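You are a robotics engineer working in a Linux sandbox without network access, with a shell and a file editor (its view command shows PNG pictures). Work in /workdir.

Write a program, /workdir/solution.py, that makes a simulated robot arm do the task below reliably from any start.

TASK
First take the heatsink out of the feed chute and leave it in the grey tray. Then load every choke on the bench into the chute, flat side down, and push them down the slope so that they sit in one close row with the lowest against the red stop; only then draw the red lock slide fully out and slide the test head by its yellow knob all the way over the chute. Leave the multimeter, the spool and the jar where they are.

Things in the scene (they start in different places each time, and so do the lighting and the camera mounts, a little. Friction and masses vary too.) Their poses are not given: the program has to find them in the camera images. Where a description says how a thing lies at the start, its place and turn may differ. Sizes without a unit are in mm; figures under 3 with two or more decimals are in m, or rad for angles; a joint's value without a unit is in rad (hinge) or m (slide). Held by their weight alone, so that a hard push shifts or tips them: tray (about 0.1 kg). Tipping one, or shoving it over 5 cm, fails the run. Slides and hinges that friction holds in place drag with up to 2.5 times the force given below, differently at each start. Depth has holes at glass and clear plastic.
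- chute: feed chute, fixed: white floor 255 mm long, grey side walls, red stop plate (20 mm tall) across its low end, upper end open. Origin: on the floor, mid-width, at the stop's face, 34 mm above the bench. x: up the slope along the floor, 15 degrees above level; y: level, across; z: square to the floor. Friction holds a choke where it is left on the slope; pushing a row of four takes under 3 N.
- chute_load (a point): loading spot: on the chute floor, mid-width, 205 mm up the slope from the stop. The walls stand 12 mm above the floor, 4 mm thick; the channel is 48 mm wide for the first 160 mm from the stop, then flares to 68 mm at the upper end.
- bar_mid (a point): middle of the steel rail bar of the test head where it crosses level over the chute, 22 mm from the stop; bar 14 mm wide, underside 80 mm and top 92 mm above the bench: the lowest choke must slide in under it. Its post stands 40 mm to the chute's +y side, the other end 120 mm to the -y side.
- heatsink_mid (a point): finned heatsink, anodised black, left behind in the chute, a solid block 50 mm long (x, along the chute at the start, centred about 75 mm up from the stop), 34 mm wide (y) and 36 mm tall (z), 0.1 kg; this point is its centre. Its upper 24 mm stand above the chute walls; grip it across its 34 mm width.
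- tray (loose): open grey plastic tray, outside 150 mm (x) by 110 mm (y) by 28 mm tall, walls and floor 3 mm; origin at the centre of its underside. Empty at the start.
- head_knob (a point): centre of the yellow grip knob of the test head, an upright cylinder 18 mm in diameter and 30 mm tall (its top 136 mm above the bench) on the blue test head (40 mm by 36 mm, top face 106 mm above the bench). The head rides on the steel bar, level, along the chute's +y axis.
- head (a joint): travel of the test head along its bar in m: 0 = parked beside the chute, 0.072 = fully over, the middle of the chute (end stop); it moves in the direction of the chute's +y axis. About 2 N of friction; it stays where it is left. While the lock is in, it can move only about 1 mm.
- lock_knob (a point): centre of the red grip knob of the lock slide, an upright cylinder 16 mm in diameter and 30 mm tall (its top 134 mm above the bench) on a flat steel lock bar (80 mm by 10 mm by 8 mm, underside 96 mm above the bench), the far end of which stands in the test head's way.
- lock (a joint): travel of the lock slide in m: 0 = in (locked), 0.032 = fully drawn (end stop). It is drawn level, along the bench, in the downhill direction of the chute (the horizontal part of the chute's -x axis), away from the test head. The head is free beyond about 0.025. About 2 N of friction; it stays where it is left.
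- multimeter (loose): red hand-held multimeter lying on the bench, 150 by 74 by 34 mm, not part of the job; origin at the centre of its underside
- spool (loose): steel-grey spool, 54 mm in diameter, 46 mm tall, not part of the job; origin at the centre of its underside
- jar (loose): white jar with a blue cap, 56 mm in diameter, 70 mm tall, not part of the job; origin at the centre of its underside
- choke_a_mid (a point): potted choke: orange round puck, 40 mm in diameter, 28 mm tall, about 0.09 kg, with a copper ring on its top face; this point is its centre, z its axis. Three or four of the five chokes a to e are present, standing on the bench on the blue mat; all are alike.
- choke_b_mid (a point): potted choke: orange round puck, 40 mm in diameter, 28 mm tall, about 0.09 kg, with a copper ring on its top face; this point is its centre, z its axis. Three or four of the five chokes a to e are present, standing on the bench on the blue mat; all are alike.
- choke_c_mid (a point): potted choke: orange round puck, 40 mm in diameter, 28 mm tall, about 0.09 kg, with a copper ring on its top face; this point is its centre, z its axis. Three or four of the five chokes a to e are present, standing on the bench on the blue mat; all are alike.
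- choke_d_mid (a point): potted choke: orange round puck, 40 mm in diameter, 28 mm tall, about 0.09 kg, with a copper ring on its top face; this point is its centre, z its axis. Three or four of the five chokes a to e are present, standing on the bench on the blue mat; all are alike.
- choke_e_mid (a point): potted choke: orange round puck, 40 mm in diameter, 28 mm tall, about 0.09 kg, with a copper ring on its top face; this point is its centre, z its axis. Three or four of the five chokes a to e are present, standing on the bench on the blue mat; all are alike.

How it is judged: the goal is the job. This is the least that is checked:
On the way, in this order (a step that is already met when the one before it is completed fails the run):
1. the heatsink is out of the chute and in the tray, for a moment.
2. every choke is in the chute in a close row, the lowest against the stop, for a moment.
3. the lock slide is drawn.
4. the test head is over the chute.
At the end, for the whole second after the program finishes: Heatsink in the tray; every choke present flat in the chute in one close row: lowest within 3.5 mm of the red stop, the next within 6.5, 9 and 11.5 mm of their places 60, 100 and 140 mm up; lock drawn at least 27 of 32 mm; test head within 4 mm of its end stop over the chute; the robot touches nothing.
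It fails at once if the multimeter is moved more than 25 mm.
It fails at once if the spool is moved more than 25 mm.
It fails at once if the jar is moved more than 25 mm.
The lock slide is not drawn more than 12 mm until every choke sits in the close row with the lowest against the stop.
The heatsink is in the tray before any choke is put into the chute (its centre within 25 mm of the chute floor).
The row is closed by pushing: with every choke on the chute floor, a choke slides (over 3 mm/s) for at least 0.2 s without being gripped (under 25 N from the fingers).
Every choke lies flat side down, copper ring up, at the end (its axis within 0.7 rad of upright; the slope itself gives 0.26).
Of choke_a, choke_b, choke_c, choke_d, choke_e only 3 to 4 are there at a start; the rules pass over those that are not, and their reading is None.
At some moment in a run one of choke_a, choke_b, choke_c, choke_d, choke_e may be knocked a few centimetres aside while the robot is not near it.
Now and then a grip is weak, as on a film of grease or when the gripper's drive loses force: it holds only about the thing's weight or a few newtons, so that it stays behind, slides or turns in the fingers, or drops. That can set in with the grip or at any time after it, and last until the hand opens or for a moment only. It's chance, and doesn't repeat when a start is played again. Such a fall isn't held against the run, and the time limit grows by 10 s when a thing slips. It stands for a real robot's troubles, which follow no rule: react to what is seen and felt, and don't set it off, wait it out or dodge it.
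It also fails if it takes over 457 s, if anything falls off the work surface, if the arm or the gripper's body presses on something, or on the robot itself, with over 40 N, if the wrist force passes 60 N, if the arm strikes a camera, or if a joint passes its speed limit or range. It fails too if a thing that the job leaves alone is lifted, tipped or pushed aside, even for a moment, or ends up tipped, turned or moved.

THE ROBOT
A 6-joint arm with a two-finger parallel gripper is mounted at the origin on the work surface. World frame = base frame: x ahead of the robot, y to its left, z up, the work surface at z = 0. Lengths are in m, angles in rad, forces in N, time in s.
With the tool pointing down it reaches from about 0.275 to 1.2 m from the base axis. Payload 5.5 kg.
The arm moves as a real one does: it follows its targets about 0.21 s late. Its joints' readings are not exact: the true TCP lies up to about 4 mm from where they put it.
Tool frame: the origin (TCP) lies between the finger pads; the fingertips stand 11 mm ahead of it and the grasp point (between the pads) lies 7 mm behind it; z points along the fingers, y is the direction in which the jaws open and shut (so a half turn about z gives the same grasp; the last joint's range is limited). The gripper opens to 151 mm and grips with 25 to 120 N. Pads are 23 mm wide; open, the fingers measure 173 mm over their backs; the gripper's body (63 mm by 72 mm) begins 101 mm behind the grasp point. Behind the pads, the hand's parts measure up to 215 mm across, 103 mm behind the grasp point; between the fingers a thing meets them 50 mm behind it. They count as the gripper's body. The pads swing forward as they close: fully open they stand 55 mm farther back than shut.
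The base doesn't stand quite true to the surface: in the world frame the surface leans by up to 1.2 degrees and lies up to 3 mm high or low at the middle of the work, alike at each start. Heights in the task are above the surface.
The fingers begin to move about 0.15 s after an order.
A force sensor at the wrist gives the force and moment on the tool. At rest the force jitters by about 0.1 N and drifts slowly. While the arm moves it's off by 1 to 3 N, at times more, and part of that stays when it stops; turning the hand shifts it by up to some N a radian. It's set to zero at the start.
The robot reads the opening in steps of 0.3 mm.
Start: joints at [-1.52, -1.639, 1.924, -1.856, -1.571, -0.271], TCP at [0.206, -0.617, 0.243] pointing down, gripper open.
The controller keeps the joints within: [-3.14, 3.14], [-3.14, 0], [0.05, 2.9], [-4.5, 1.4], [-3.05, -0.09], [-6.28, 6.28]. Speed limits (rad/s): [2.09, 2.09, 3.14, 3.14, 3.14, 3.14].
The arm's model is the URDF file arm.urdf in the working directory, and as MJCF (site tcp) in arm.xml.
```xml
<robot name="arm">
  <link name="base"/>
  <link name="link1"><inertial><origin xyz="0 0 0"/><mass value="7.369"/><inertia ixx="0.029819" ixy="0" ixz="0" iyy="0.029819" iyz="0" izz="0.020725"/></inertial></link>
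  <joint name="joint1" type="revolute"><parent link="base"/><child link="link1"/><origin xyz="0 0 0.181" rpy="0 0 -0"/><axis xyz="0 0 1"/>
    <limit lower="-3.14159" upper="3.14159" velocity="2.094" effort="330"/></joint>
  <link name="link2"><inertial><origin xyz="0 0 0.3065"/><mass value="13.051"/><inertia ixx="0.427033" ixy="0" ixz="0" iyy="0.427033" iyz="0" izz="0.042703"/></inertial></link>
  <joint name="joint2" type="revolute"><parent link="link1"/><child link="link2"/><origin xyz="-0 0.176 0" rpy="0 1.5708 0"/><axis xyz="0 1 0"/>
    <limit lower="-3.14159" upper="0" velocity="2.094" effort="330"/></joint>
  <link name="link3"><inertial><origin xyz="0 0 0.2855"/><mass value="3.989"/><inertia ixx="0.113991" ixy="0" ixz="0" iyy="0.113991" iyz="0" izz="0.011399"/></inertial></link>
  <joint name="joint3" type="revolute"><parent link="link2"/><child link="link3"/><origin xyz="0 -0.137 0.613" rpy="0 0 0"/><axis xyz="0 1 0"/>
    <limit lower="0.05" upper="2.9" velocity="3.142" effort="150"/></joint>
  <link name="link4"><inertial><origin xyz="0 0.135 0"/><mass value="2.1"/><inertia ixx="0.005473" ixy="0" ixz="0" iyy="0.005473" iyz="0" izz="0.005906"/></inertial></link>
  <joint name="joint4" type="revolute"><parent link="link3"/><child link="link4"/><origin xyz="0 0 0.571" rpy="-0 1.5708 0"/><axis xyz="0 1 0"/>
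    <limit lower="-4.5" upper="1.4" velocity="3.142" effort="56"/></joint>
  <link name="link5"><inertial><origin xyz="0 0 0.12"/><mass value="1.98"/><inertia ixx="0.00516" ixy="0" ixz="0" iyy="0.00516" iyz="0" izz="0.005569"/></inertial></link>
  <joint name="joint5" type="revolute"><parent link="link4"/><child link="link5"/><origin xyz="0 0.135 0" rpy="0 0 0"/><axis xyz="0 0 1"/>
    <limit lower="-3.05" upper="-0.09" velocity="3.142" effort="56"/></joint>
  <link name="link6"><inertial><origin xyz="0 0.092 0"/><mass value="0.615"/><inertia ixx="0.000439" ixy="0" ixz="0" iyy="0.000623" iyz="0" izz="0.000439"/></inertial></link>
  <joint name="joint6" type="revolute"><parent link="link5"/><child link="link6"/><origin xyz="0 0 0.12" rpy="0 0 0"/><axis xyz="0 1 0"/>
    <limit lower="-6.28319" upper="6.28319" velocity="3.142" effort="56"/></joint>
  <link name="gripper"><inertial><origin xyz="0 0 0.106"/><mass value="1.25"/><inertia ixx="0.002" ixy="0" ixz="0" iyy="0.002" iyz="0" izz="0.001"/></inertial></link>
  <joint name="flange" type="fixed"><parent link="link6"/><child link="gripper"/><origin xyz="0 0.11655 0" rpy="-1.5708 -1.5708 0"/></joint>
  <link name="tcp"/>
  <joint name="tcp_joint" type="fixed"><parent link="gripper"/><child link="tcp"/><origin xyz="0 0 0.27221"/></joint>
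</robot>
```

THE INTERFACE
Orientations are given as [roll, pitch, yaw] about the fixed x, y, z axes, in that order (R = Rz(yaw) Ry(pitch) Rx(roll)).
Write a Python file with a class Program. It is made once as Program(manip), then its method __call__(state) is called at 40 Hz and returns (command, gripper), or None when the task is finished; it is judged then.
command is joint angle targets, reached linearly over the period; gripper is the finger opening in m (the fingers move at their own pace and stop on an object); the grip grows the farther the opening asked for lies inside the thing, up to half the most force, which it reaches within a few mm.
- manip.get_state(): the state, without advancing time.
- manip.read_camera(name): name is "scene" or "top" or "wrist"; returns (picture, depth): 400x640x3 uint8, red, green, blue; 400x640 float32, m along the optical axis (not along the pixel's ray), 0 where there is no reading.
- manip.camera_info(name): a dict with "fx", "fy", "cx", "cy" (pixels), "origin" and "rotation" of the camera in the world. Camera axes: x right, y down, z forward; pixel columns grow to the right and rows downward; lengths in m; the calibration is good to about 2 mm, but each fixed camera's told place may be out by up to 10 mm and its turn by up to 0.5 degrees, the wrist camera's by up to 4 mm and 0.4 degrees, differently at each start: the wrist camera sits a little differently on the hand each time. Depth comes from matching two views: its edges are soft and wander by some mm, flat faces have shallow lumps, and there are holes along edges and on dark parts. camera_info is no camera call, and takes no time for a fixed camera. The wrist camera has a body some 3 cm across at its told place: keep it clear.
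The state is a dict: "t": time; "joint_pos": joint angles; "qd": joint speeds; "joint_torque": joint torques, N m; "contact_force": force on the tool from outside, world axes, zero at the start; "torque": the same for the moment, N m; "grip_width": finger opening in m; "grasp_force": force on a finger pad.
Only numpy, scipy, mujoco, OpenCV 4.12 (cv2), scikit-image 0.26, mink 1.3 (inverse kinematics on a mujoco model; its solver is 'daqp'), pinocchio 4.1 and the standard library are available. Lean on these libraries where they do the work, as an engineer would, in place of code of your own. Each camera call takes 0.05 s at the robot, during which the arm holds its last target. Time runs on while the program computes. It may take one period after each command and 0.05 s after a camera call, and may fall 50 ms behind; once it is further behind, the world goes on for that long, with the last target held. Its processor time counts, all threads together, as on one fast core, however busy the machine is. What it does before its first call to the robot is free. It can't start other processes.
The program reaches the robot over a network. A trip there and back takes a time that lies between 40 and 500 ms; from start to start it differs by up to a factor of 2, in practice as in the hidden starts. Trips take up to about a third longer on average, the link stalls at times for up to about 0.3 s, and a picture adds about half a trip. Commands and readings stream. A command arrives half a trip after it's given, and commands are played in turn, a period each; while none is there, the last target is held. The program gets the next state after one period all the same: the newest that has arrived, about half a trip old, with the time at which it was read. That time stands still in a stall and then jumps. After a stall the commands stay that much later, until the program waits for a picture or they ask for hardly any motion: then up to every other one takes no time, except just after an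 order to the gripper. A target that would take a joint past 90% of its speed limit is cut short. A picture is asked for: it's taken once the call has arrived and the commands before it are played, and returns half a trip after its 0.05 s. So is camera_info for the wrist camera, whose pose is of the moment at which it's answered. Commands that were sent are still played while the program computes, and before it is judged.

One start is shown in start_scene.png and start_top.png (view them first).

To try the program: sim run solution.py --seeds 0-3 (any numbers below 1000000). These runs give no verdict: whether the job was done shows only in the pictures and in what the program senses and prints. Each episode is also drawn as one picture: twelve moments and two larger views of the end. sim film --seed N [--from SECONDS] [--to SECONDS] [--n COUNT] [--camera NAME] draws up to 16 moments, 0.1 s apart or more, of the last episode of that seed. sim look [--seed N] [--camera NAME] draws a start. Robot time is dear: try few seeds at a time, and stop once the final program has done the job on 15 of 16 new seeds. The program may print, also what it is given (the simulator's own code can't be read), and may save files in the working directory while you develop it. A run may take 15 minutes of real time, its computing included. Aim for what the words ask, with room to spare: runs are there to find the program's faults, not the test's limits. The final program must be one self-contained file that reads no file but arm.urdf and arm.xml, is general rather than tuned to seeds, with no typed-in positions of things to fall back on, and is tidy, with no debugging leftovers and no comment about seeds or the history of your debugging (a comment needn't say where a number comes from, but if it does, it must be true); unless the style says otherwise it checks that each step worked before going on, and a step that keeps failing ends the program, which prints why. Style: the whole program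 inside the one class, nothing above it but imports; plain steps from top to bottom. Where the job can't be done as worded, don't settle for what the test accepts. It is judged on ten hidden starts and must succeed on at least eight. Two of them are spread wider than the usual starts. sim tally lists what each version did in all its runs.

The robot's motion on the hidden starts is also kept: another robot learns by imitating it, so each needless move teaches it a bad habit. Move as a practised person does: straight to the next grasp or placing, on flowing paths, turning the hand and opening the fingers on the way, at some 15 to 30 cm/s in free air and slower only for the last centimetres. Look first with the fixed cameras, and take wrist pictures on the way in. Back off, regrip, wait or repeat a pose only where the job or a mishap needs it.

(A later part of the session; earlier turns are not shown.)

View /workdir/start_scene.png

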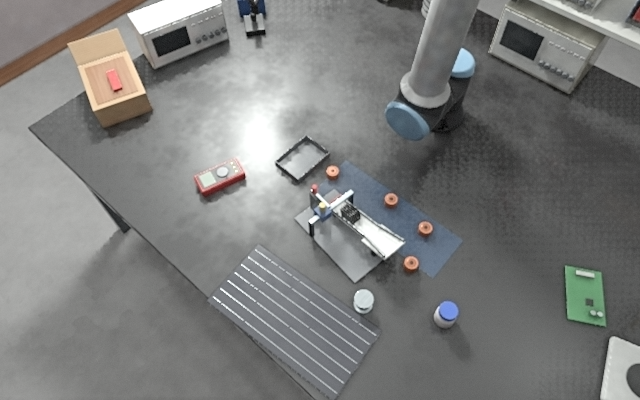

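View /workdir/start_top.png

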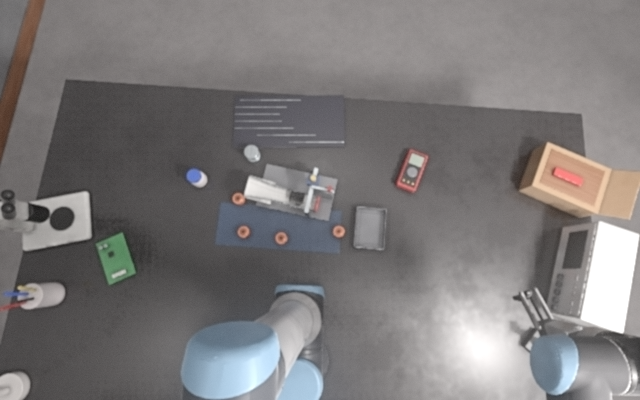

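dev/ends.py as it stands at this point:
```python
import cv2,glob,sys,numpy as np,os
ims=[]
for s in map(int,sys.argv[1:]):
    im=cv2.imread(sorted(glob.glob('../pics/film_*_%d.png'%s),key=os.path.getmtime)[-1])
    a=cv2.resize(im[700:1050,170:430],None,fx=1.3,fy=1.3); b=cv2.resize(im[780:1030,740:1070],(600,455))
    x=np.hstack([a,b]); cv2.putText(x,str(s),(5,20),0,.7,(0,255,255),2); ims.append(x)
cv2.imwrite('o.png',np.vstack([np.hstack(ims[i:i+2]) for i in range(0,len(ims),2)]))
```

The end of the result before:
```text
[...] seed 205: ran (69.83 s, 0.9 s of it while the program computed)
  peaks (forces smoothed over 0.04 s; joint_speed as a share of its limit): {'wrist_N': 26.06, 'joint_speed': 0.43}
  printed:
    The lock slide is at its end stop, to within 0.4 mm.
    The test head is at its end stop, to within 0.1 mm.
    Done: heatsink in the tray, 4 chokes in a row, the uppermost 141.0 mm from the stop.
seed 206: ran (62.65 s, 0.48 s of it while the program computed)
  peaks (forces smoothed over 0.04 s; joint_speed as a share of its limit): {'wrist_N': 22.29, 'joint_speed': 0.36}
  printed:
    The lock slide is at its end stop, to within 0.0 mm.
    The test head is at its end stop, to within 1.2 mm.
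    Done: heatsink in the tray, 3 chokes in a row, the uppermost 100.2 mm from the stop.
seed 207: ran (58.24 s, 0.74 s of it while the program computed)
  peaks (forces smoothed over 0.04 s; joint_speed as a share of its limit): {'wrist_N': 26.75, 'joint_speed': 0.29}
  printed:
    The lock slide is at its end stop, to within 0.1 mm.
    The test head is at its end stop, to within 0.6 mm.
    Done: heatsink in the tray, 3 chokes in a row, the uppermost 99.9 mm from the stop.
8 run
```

```bash
cd /workdir; sim run solution.py --seeds 208-215 2>&1 | grep -v drawn; cd dev; python ends.py {200..207}; cp o.png o2.png; python ends.py {208..215}; cd ..; sim tally | tail -30
```

View /workdir/dev/o2.png

View /workdir/dev/o.png

```text
seed 208: ran (65.42 s, 0.86 s of it while the program computed)
  peaks (forces smoothed over 0.04 s; joint_speed as a share of its limit): {'wrist_N': 23.82, 'joint_speed': 0.27}
  printed:
    The lock slide is at its end stop, to within 0.3 mm.
    The test head is at its end stop, to within 0.2 mm.
    Done: heatsink in the tray, 3 chokes in a row, the uppermost 99.6 mm from the stop.
seed 209: ran (2.79 s, 0.3 s of it while the program computed)
  peaks (forces smoothed over 0.04 s; joint_speed as a share of its limit): {'wrist_N': 0.03, 'joint_speed': 0.0}
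  printed:
    Stopped: 5 chokes seen on the bench, not three or four
seed 210: ran (78.57 s, 1.18 s of it while the program computed)
  peaks (forces smoothed over 0.04 s; joint_speed as a share of its limit): {'wrist_N': 23.59, 'joint_speed': 0.28}
  printed:
    The lock slide is at its end stop, to within 0.0 mm.
    The test head is at its end stop, to within 0.9 mm.
    Done: heatsink in the tray, 4 chokes in a row, the uppermost 140.4 mm from the stop.
seed 211: ran (71.23 s, 0.57 s of it while the program computed)
  peaks (forces smoothed over 0.04 s; joint_speed as a share of its limit): {'wrist_N': 43.99, 'joint_speed': 0.32}
  printed:
    The lock slide is at its end stop, to within 0.6 mm.
    The test head is at its end stop, to within 0.8 mm.
    Done: heatsink in the tray, 4 chokes in a row, the uppermost 139.6 mm from the stop.
seed 212: ran (75.21 s, 0.92 s of it while the program computed)
  peaks (forces smoothed over 0.04 s; joint_speed as a share of its limit): {'wrist_N': 25.23, 'joint_speed': 0.33}
  printed:
    The lock slide is at its end stop, to within 0.2 mm.
    The test head is at its end stop, to within 0.7 mm.
    Done: heatsink in the tray, 4 chokes in a row, the uppermost 140.3 mm from the stop.
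seed 213: ran (68.64 s, 0.68 s of it while the program computed)
  peaks (forces smoothed over 0.04 s; joint_speed as a share of its limit): {'wrist_N': 25.39, 'joint_speed': 0.32}
  printed:
    The lock slide is at its end stop, to within 0.5 mm.
    The test head is at its end stop, to within 0.6 mm.
    Done: heatsink in the tray, 3 chokes in a row, the uppermost 100.3 mm from the stop.
seed 214: ran (67.81 s, 0.92 s of it while the program computed)
  peaks (forces smoothed over 0.04 s; joint_speed as a share of its limit): {'wrist_N': 28.31, 'joint_speed': 0.37}
  printed:
    The lock slide is at its end stop, to within 0.2 mm.
    The test head is at its end stop, to within 0.1 mm.
    Done: heatsink in the tray, 4 chokes in a row, the uppermost 140.9 mm from the stop.
seed 215: ran (62.47 s, 0.34 s of it while the program computed)
  peaks (forces smoothed over 0.04 s; joint_speed as a share of its limit): {'wrist_N': 23.87, 'joint_speed': 0.46}
  printed:
    The lock slide is at its end stop, to within 0.3 mm.
    The test head is at its end stop, to within 0.8 mm.
    Done: heatsink in the tray, 3 chokes in a row, the uppermost 100.9 mm from the stop.
8 run
versions 1-1: 1 runs
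version 2, dev/probe1.py: 1 runs, on seeds 0; peak wrist force 1 N, highest fall 0 mm, largest shift of a thing to be left alone 0 mm
version 3, dev/probe0.py: 12 runs, on seeds 1-12; peak wrist force 0 N, highest fall 0 mm, largest shift of a thing to be left alone 0 mm
version 4, dev/dbg.py: 1 runs, on seeds 0; peak wrist force 40 N, highest fall 8 mm, largest shift of a thing to be left alone 0 mm
version 5, dev/dbg.py: 4 runs, on seeds 1-4; peak wrist force 24 N, highest fall 0 mm, largest shift of a thing to be left alone 0 mm
version 6, dev/dbg.py: 6 runs, on seeds 2,5-9; peak wrist force 27 N, highest fall 0 mm, largest shift of a thing to be left alone 0 mm
version 7, dev/dbg.py: 1 runs, on seeds 8; peak wrist force 27 N, highest fall 0 mm, largest shift of a thing to be left alone 0 mm
version 8, dev/dbg.py: 3 runs, on seeds 9-11; peak wrist force 60 N, highest fall 92 mm, largest shift of a thing to be left alone 0 mm
version 9, dev/dbg.py: 6 runs, on seeds 11-16; peak wrist force 28 N, highest fall 96 mm, largest shift of a thing to be left alone 0 mm
version 10, solution.py: 16 runs, on seeds 100-115; peak wrist force 27 N, highest fall 1 mm, largest shift of a thing to be left alone 0 mm
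version 11, dev/dbg.py: 2 runs, on seeds 12,115; peak wrist force 65 N, highest fall 37 mm, largest shift of a thing to be left alone 0 mm
version 12, dev/dbg.py: 2 runs, on seeds 13,115; peak wrist force 26 N, highest fall 47 mm, largest shift of a thing to be left alone 0 mm
version 13, solution.py as it stands: 16 runs, on seeds 200-215; peak wrist force 44 N, highest fall 1 mm, largest shift of a thing to be left alone 0 mm
Traceback (most recent call last):
  File "/workdir/dev/ends.py", line 4, in <module>
    im=cv2.imread(sorted(glob.glob('../pics/film_*_%d.png'%s),key=os.path.getmtime)[-1])
                  ~~~~~~~~~~~~~~~~~~~~~~~~~~~~~~~~~~~~~~~~~~~~~~~~~~~~~~~~~~~~~~~~~^^^^
IndexError: list index out of range
```

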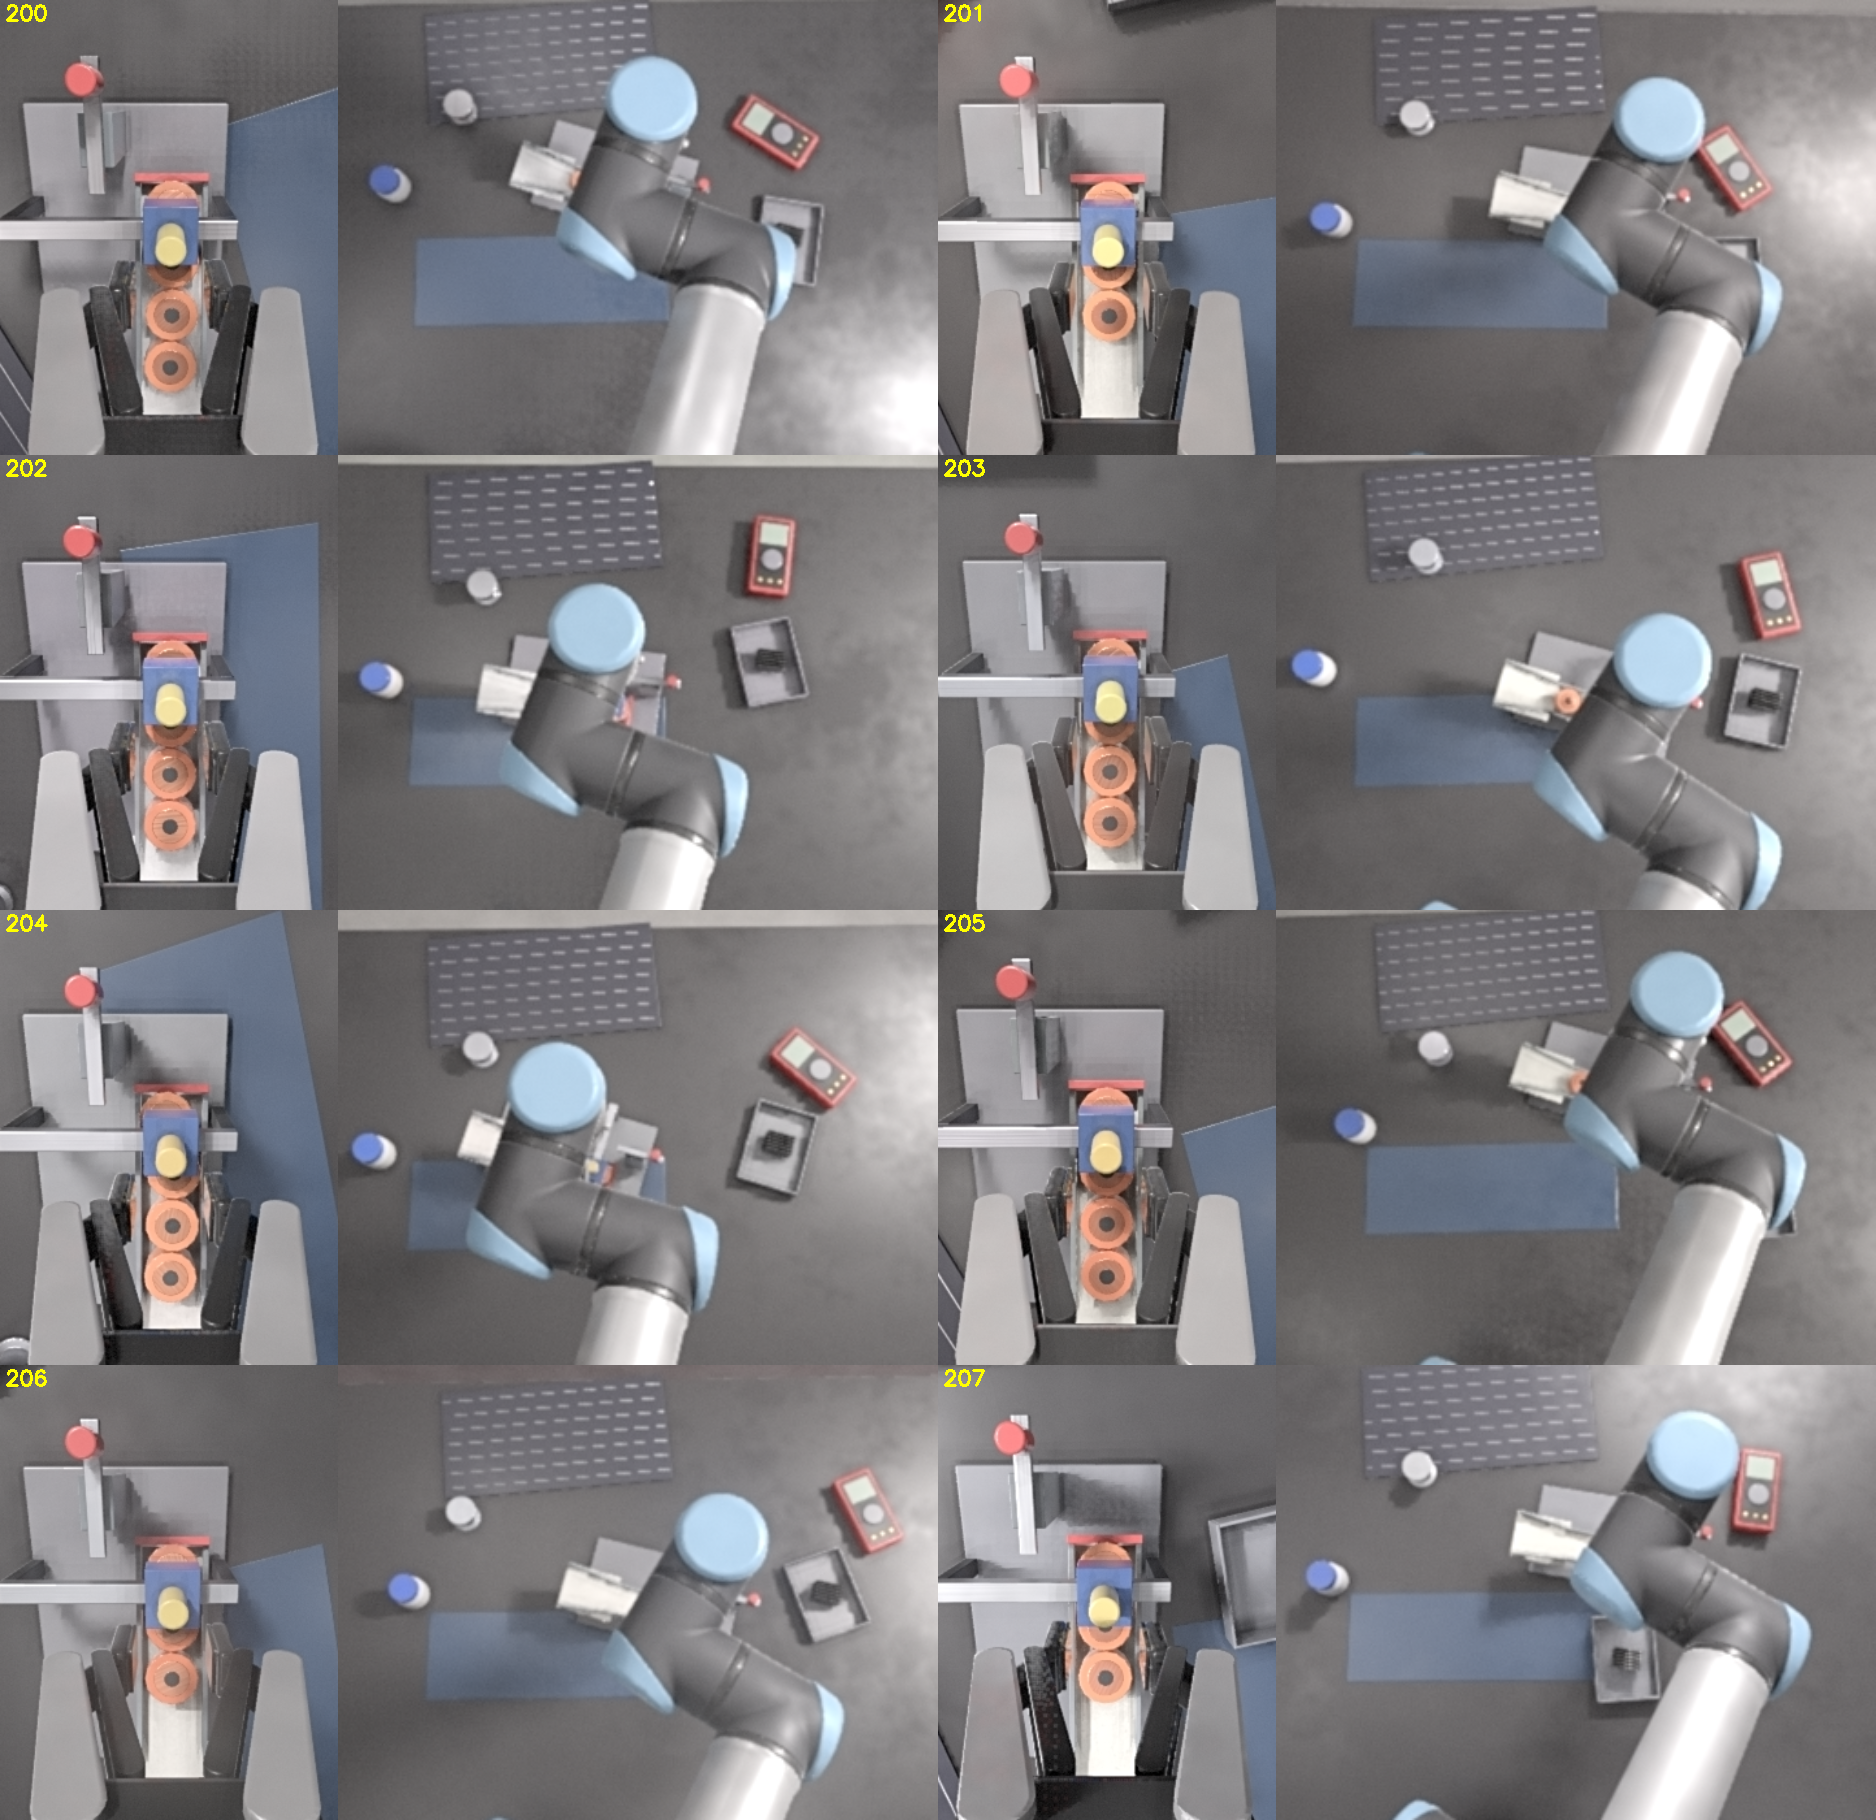

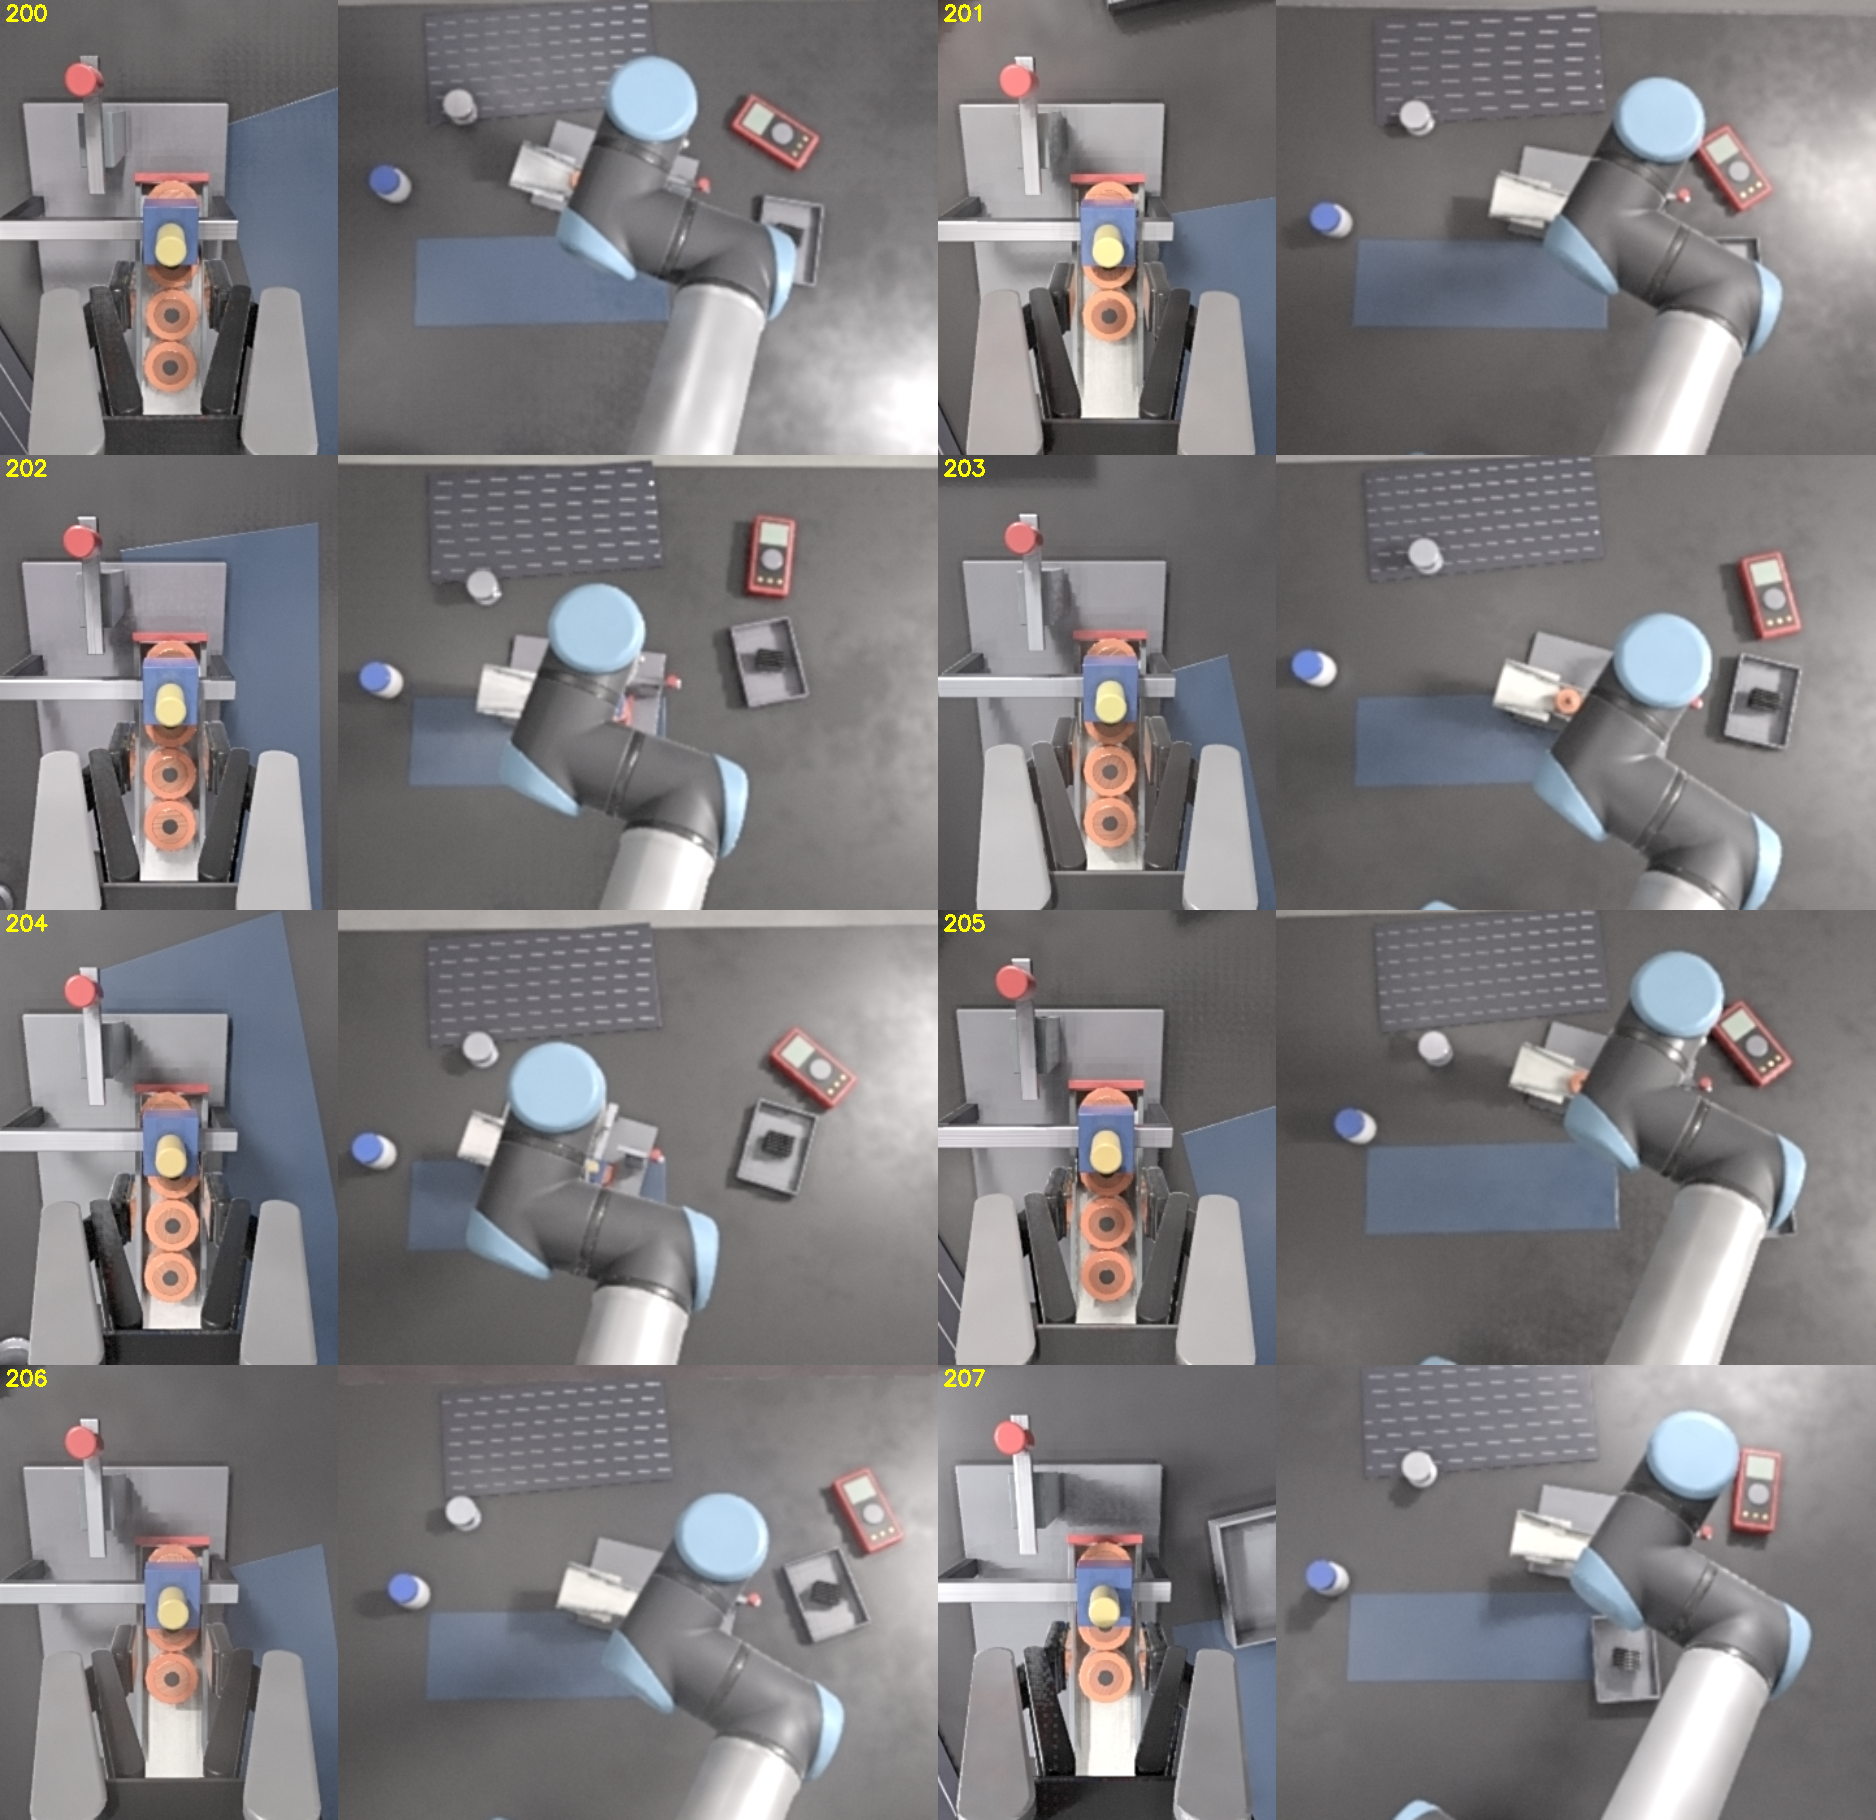

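```bash
cd /workdir; sim look --seed 209 --camera top; sim look --seed 209 --camera scene; cd dev; python ends.py 208 210 211 212 213 214 215 211; python -c "
import cv2,glob,os,numpy as np
f=sorted(glob.glob('../pics/look_*'),key=os.path.getmtime)[-2:]
cv2.imwrite('o2.png',np.vstack([cv2.resize(cv2.imread(x)[60:360],None,fx=2.4,fy=2.4) for x in f]))"
```

View /workdir/dev/o2.png

View /workdir/dev/o.png

```text
picture: /workdir/pics/look_6.png
picture: /workdir/pics/look_7.png
```

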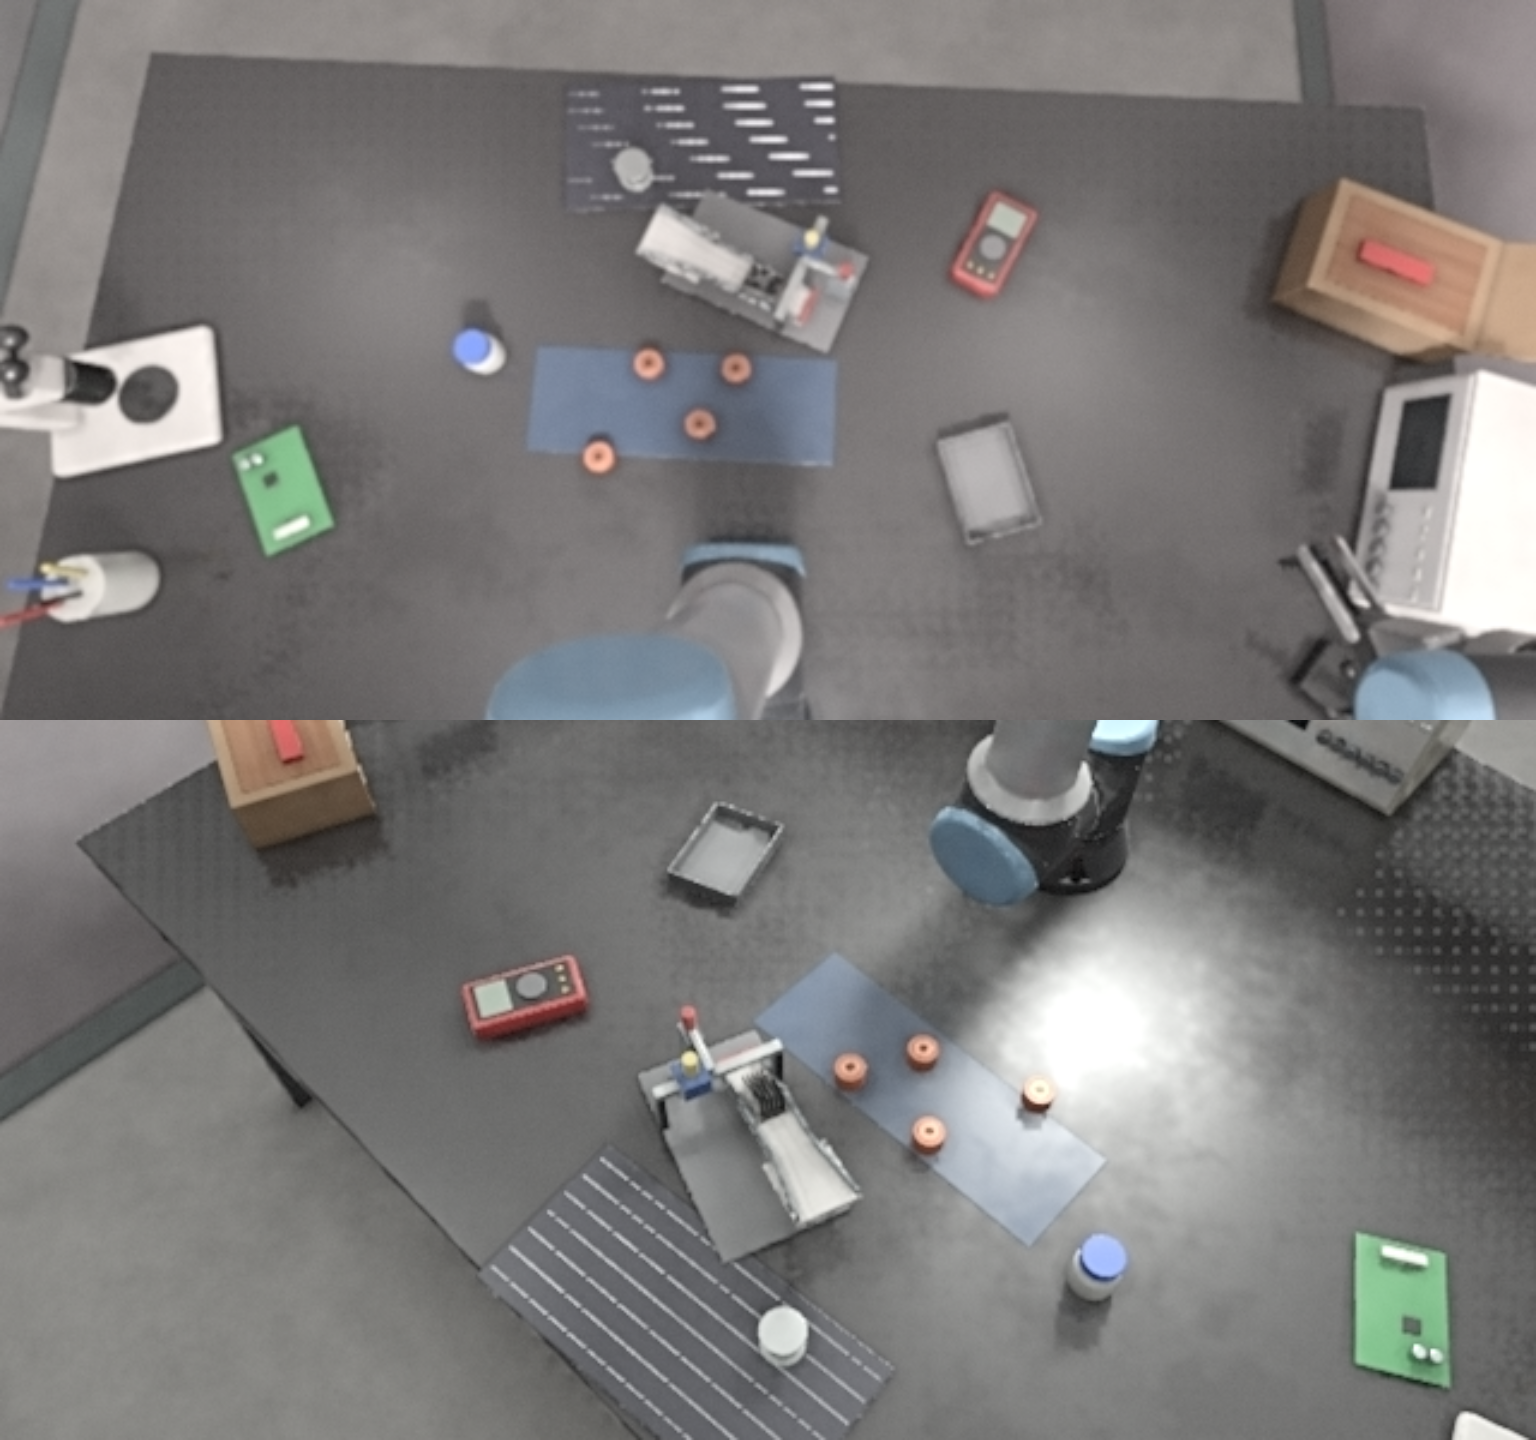

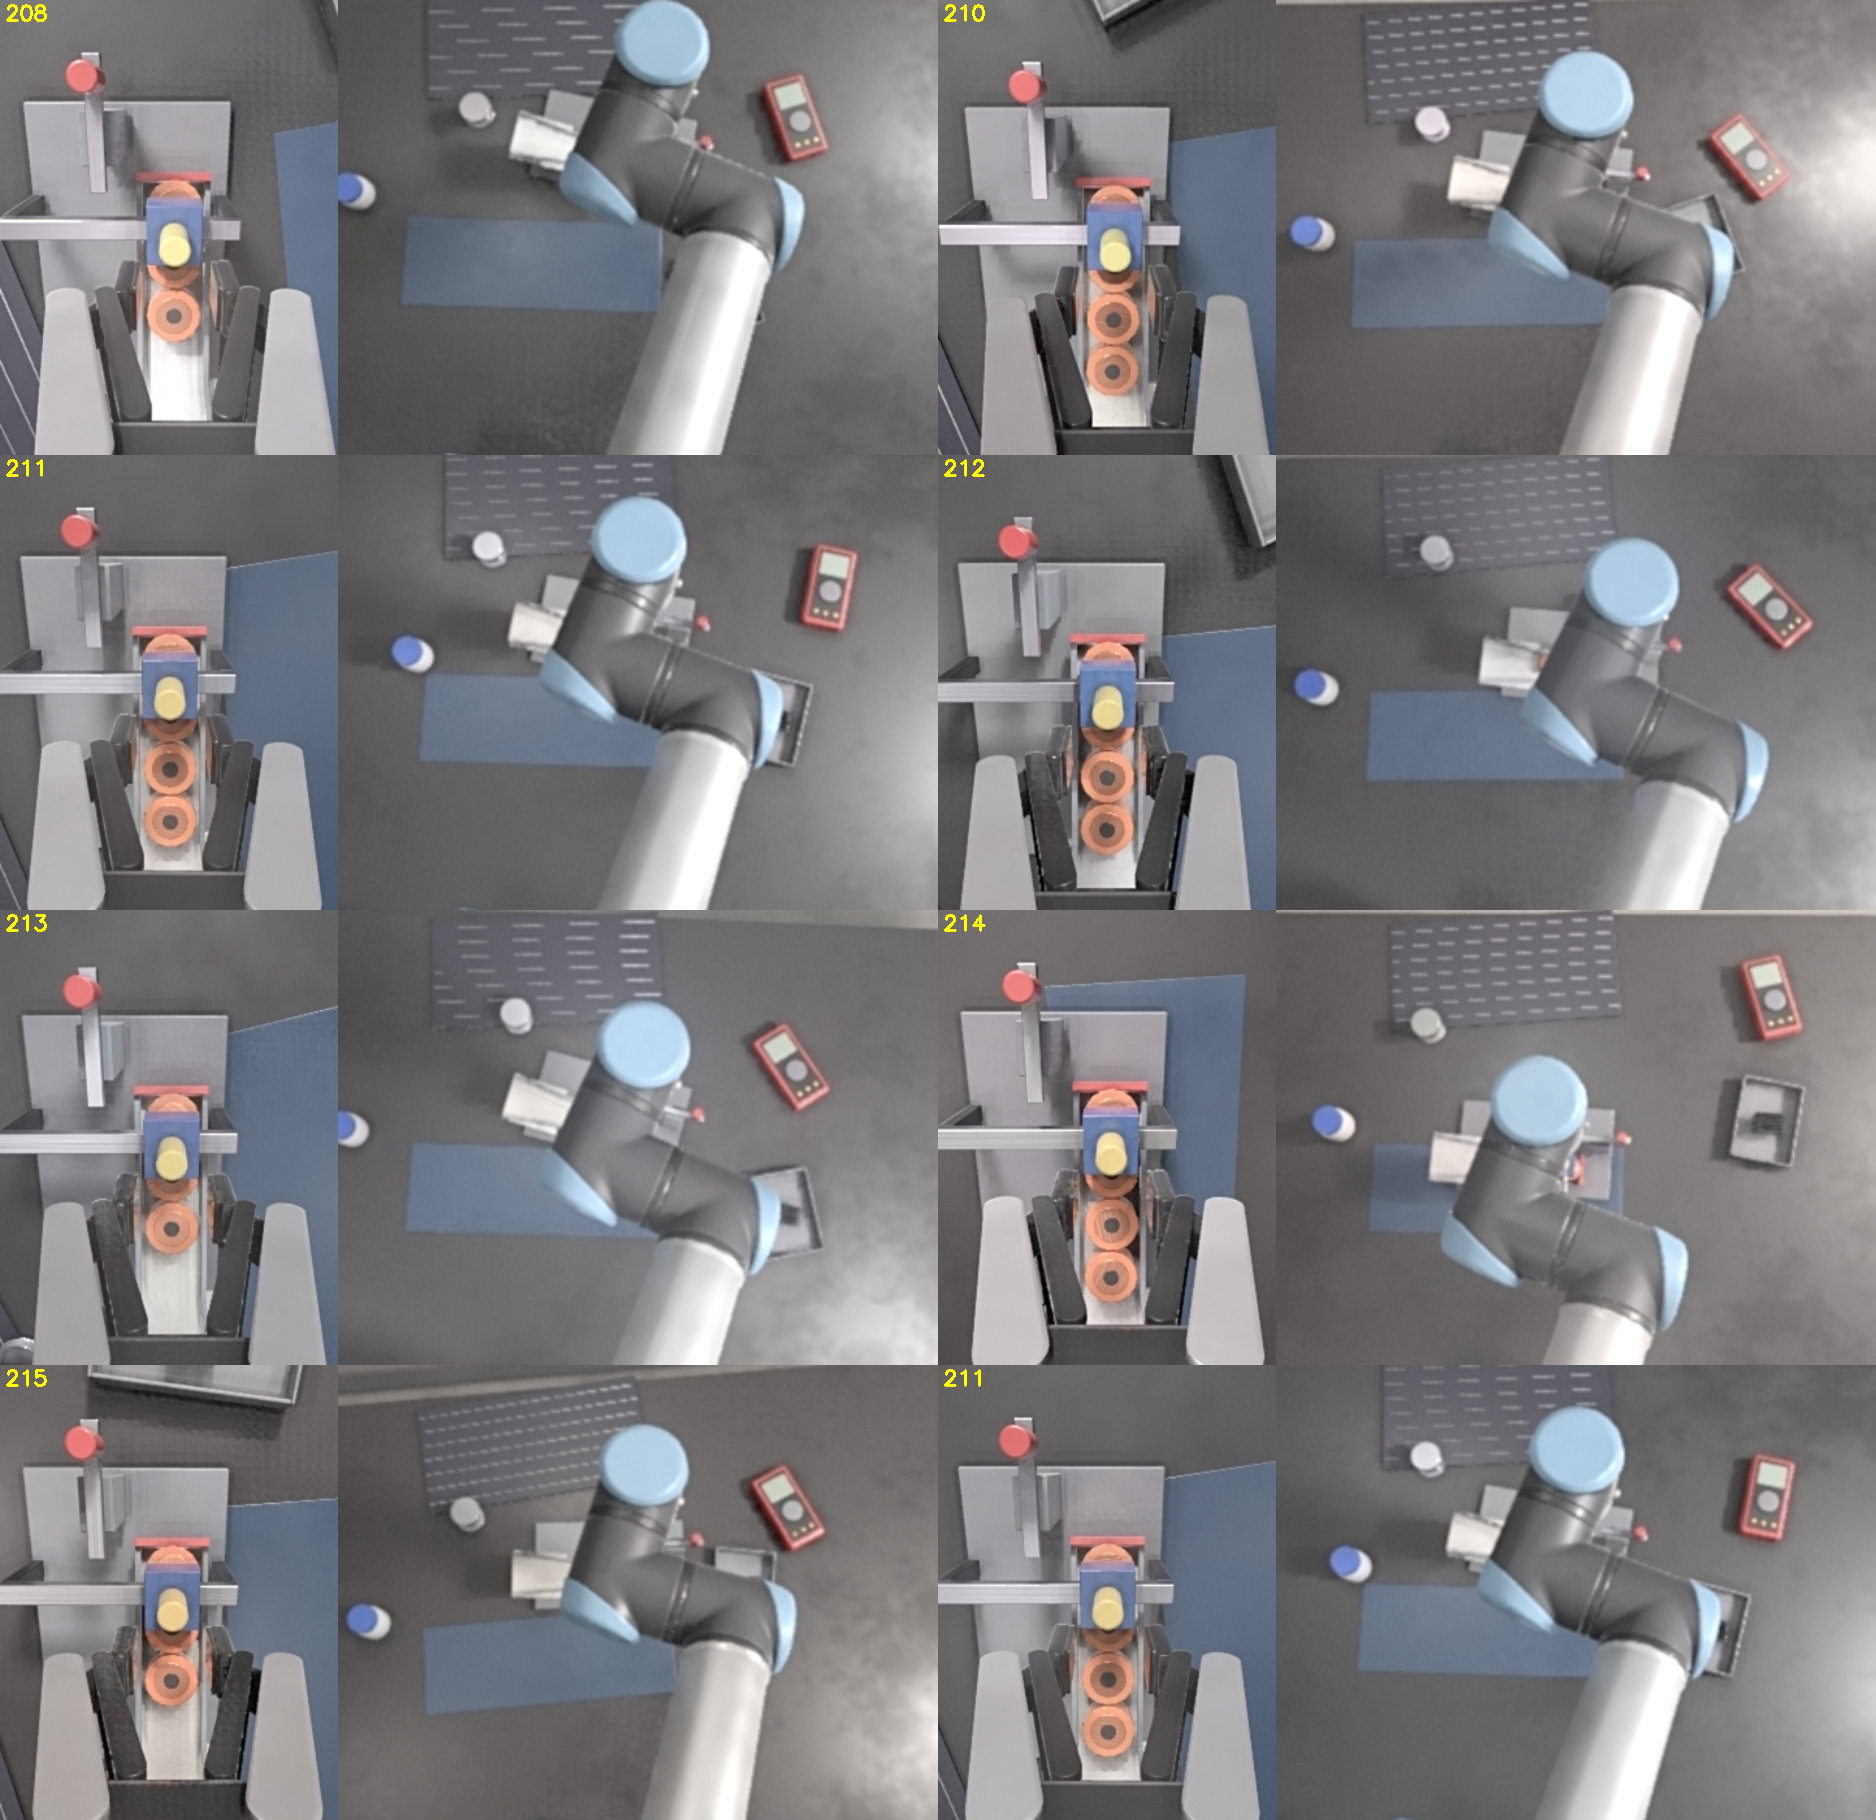

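```bash
cd /workdir && sim tally | tail -40; python3 -c "
import ast
t=ast.parse(open('solution.py').read())
print([type(n).__name__ for n in t.body])"; grep -n -i "seed\|debug\|open(\|imwrite\|np.save\|np.load" solution.py; wc -l solution.py
```

```text
versions 1-1: 1 runs
version 2, dev/probe1.py: 1 runs, on seeds 0; peak wrist force 1 N, highest fall 0 mm, largest shift of a thing to be left alone 0 mm
version 3, dev/probe0.py: 12 runs, on seeds 1-12; peak wrist force 0 N, highest fall 0 mm, largest shift of a thing to be left alone 0 mm
version 4, dev/dbg.py: 1 runs, on seeds 0; peak wrist force 40 N, highest fall 8 mm, largest shift of a thing to be left alone 0 mm
version 5, dev/dbg.py: 4 runs, on seeds 1-4; peak wrist force 24 N, highest fall 0 mm, largest shift of a thing to be left alone 0 mm
version 6, dev/dbg.py: 6 runs, on seeds 2,5-9; peak wrist force 27 N, highest fall 0 mm, largest shift of a thing to be left alone 0 mm
version 7, dev/dbg.py: 1 runs, on seeds 8; peak wrist force 27 N, highest fall 0 mm, largest shift of a thing to be left alone 0 mm
version 8, dev/dbg.py: 3 runs, on seeds 9-11; peak wrist force 60 N, highest fall 92 mm, largest shift of a thing to be left alone 0 mm
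version 9, dev/dbg.py: 6 runs, on seeds 11-16; peak wrist force 28 N, highest fall 96 mm, largest shift of a thing to be left alone 0 mm
version 10, solution.py: 16 runs, on seeds 100-115; peak wrist force 27 N, highest fall 1 mm, largest shift of a thing to be left alone 0 mm
version 11, dev/dbg.py: 2 runs, on seeds 12,115; peak wrist force 65 N, highest fall 37 mm, largest shift of a thing to be left alone 0 mm
version 12, dev/dbg.py: 2 runs, on seeds 13,115; peak wrist force 26 N, highest fall 47 mm, largest shift of a thing to be left alone 0 mm
version 13, solution.py as it stands: 16 runs, on seeds 200-215; peak wrist force 44 N, highest fall 1 mm, largest shift of a thing to be left alone 0 mm
['ImportFrom', 'ImportFrom', 'Import', 'Import', 'Import', 'Import', 'ImportFrom', 'ImportFrom', 'ImportFrom', 'ImportFrom', 'ClassDef']
887:            seeds = points[::len(points) // 200 + 1]
888:            covered = cKDTree(points).query_ball_point(seeds, 0.019, return_length=True) * np.median(areas)
891:            seed = seeds[np.argmax(covered)]
892:            patch = np.linalg.norm(points - seed, axis=1) < 0.027
893:            choke, share = self.fit_choke(points[patch], seed, view)
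896:            x, y, z = (others[abs(others[:, 0] - seed[0]) < 0.05] - choke[:3, 3]).T
903:            patch |= np.linalg.norm(points - seed, axis=1) < 0.012
907:    def fit_choke(self, points, seed, view):
929:        nearby = np.flatnonzero(abs(view.points[:, 0] - seed[0]) < 0.04)
1085 solution.py
```

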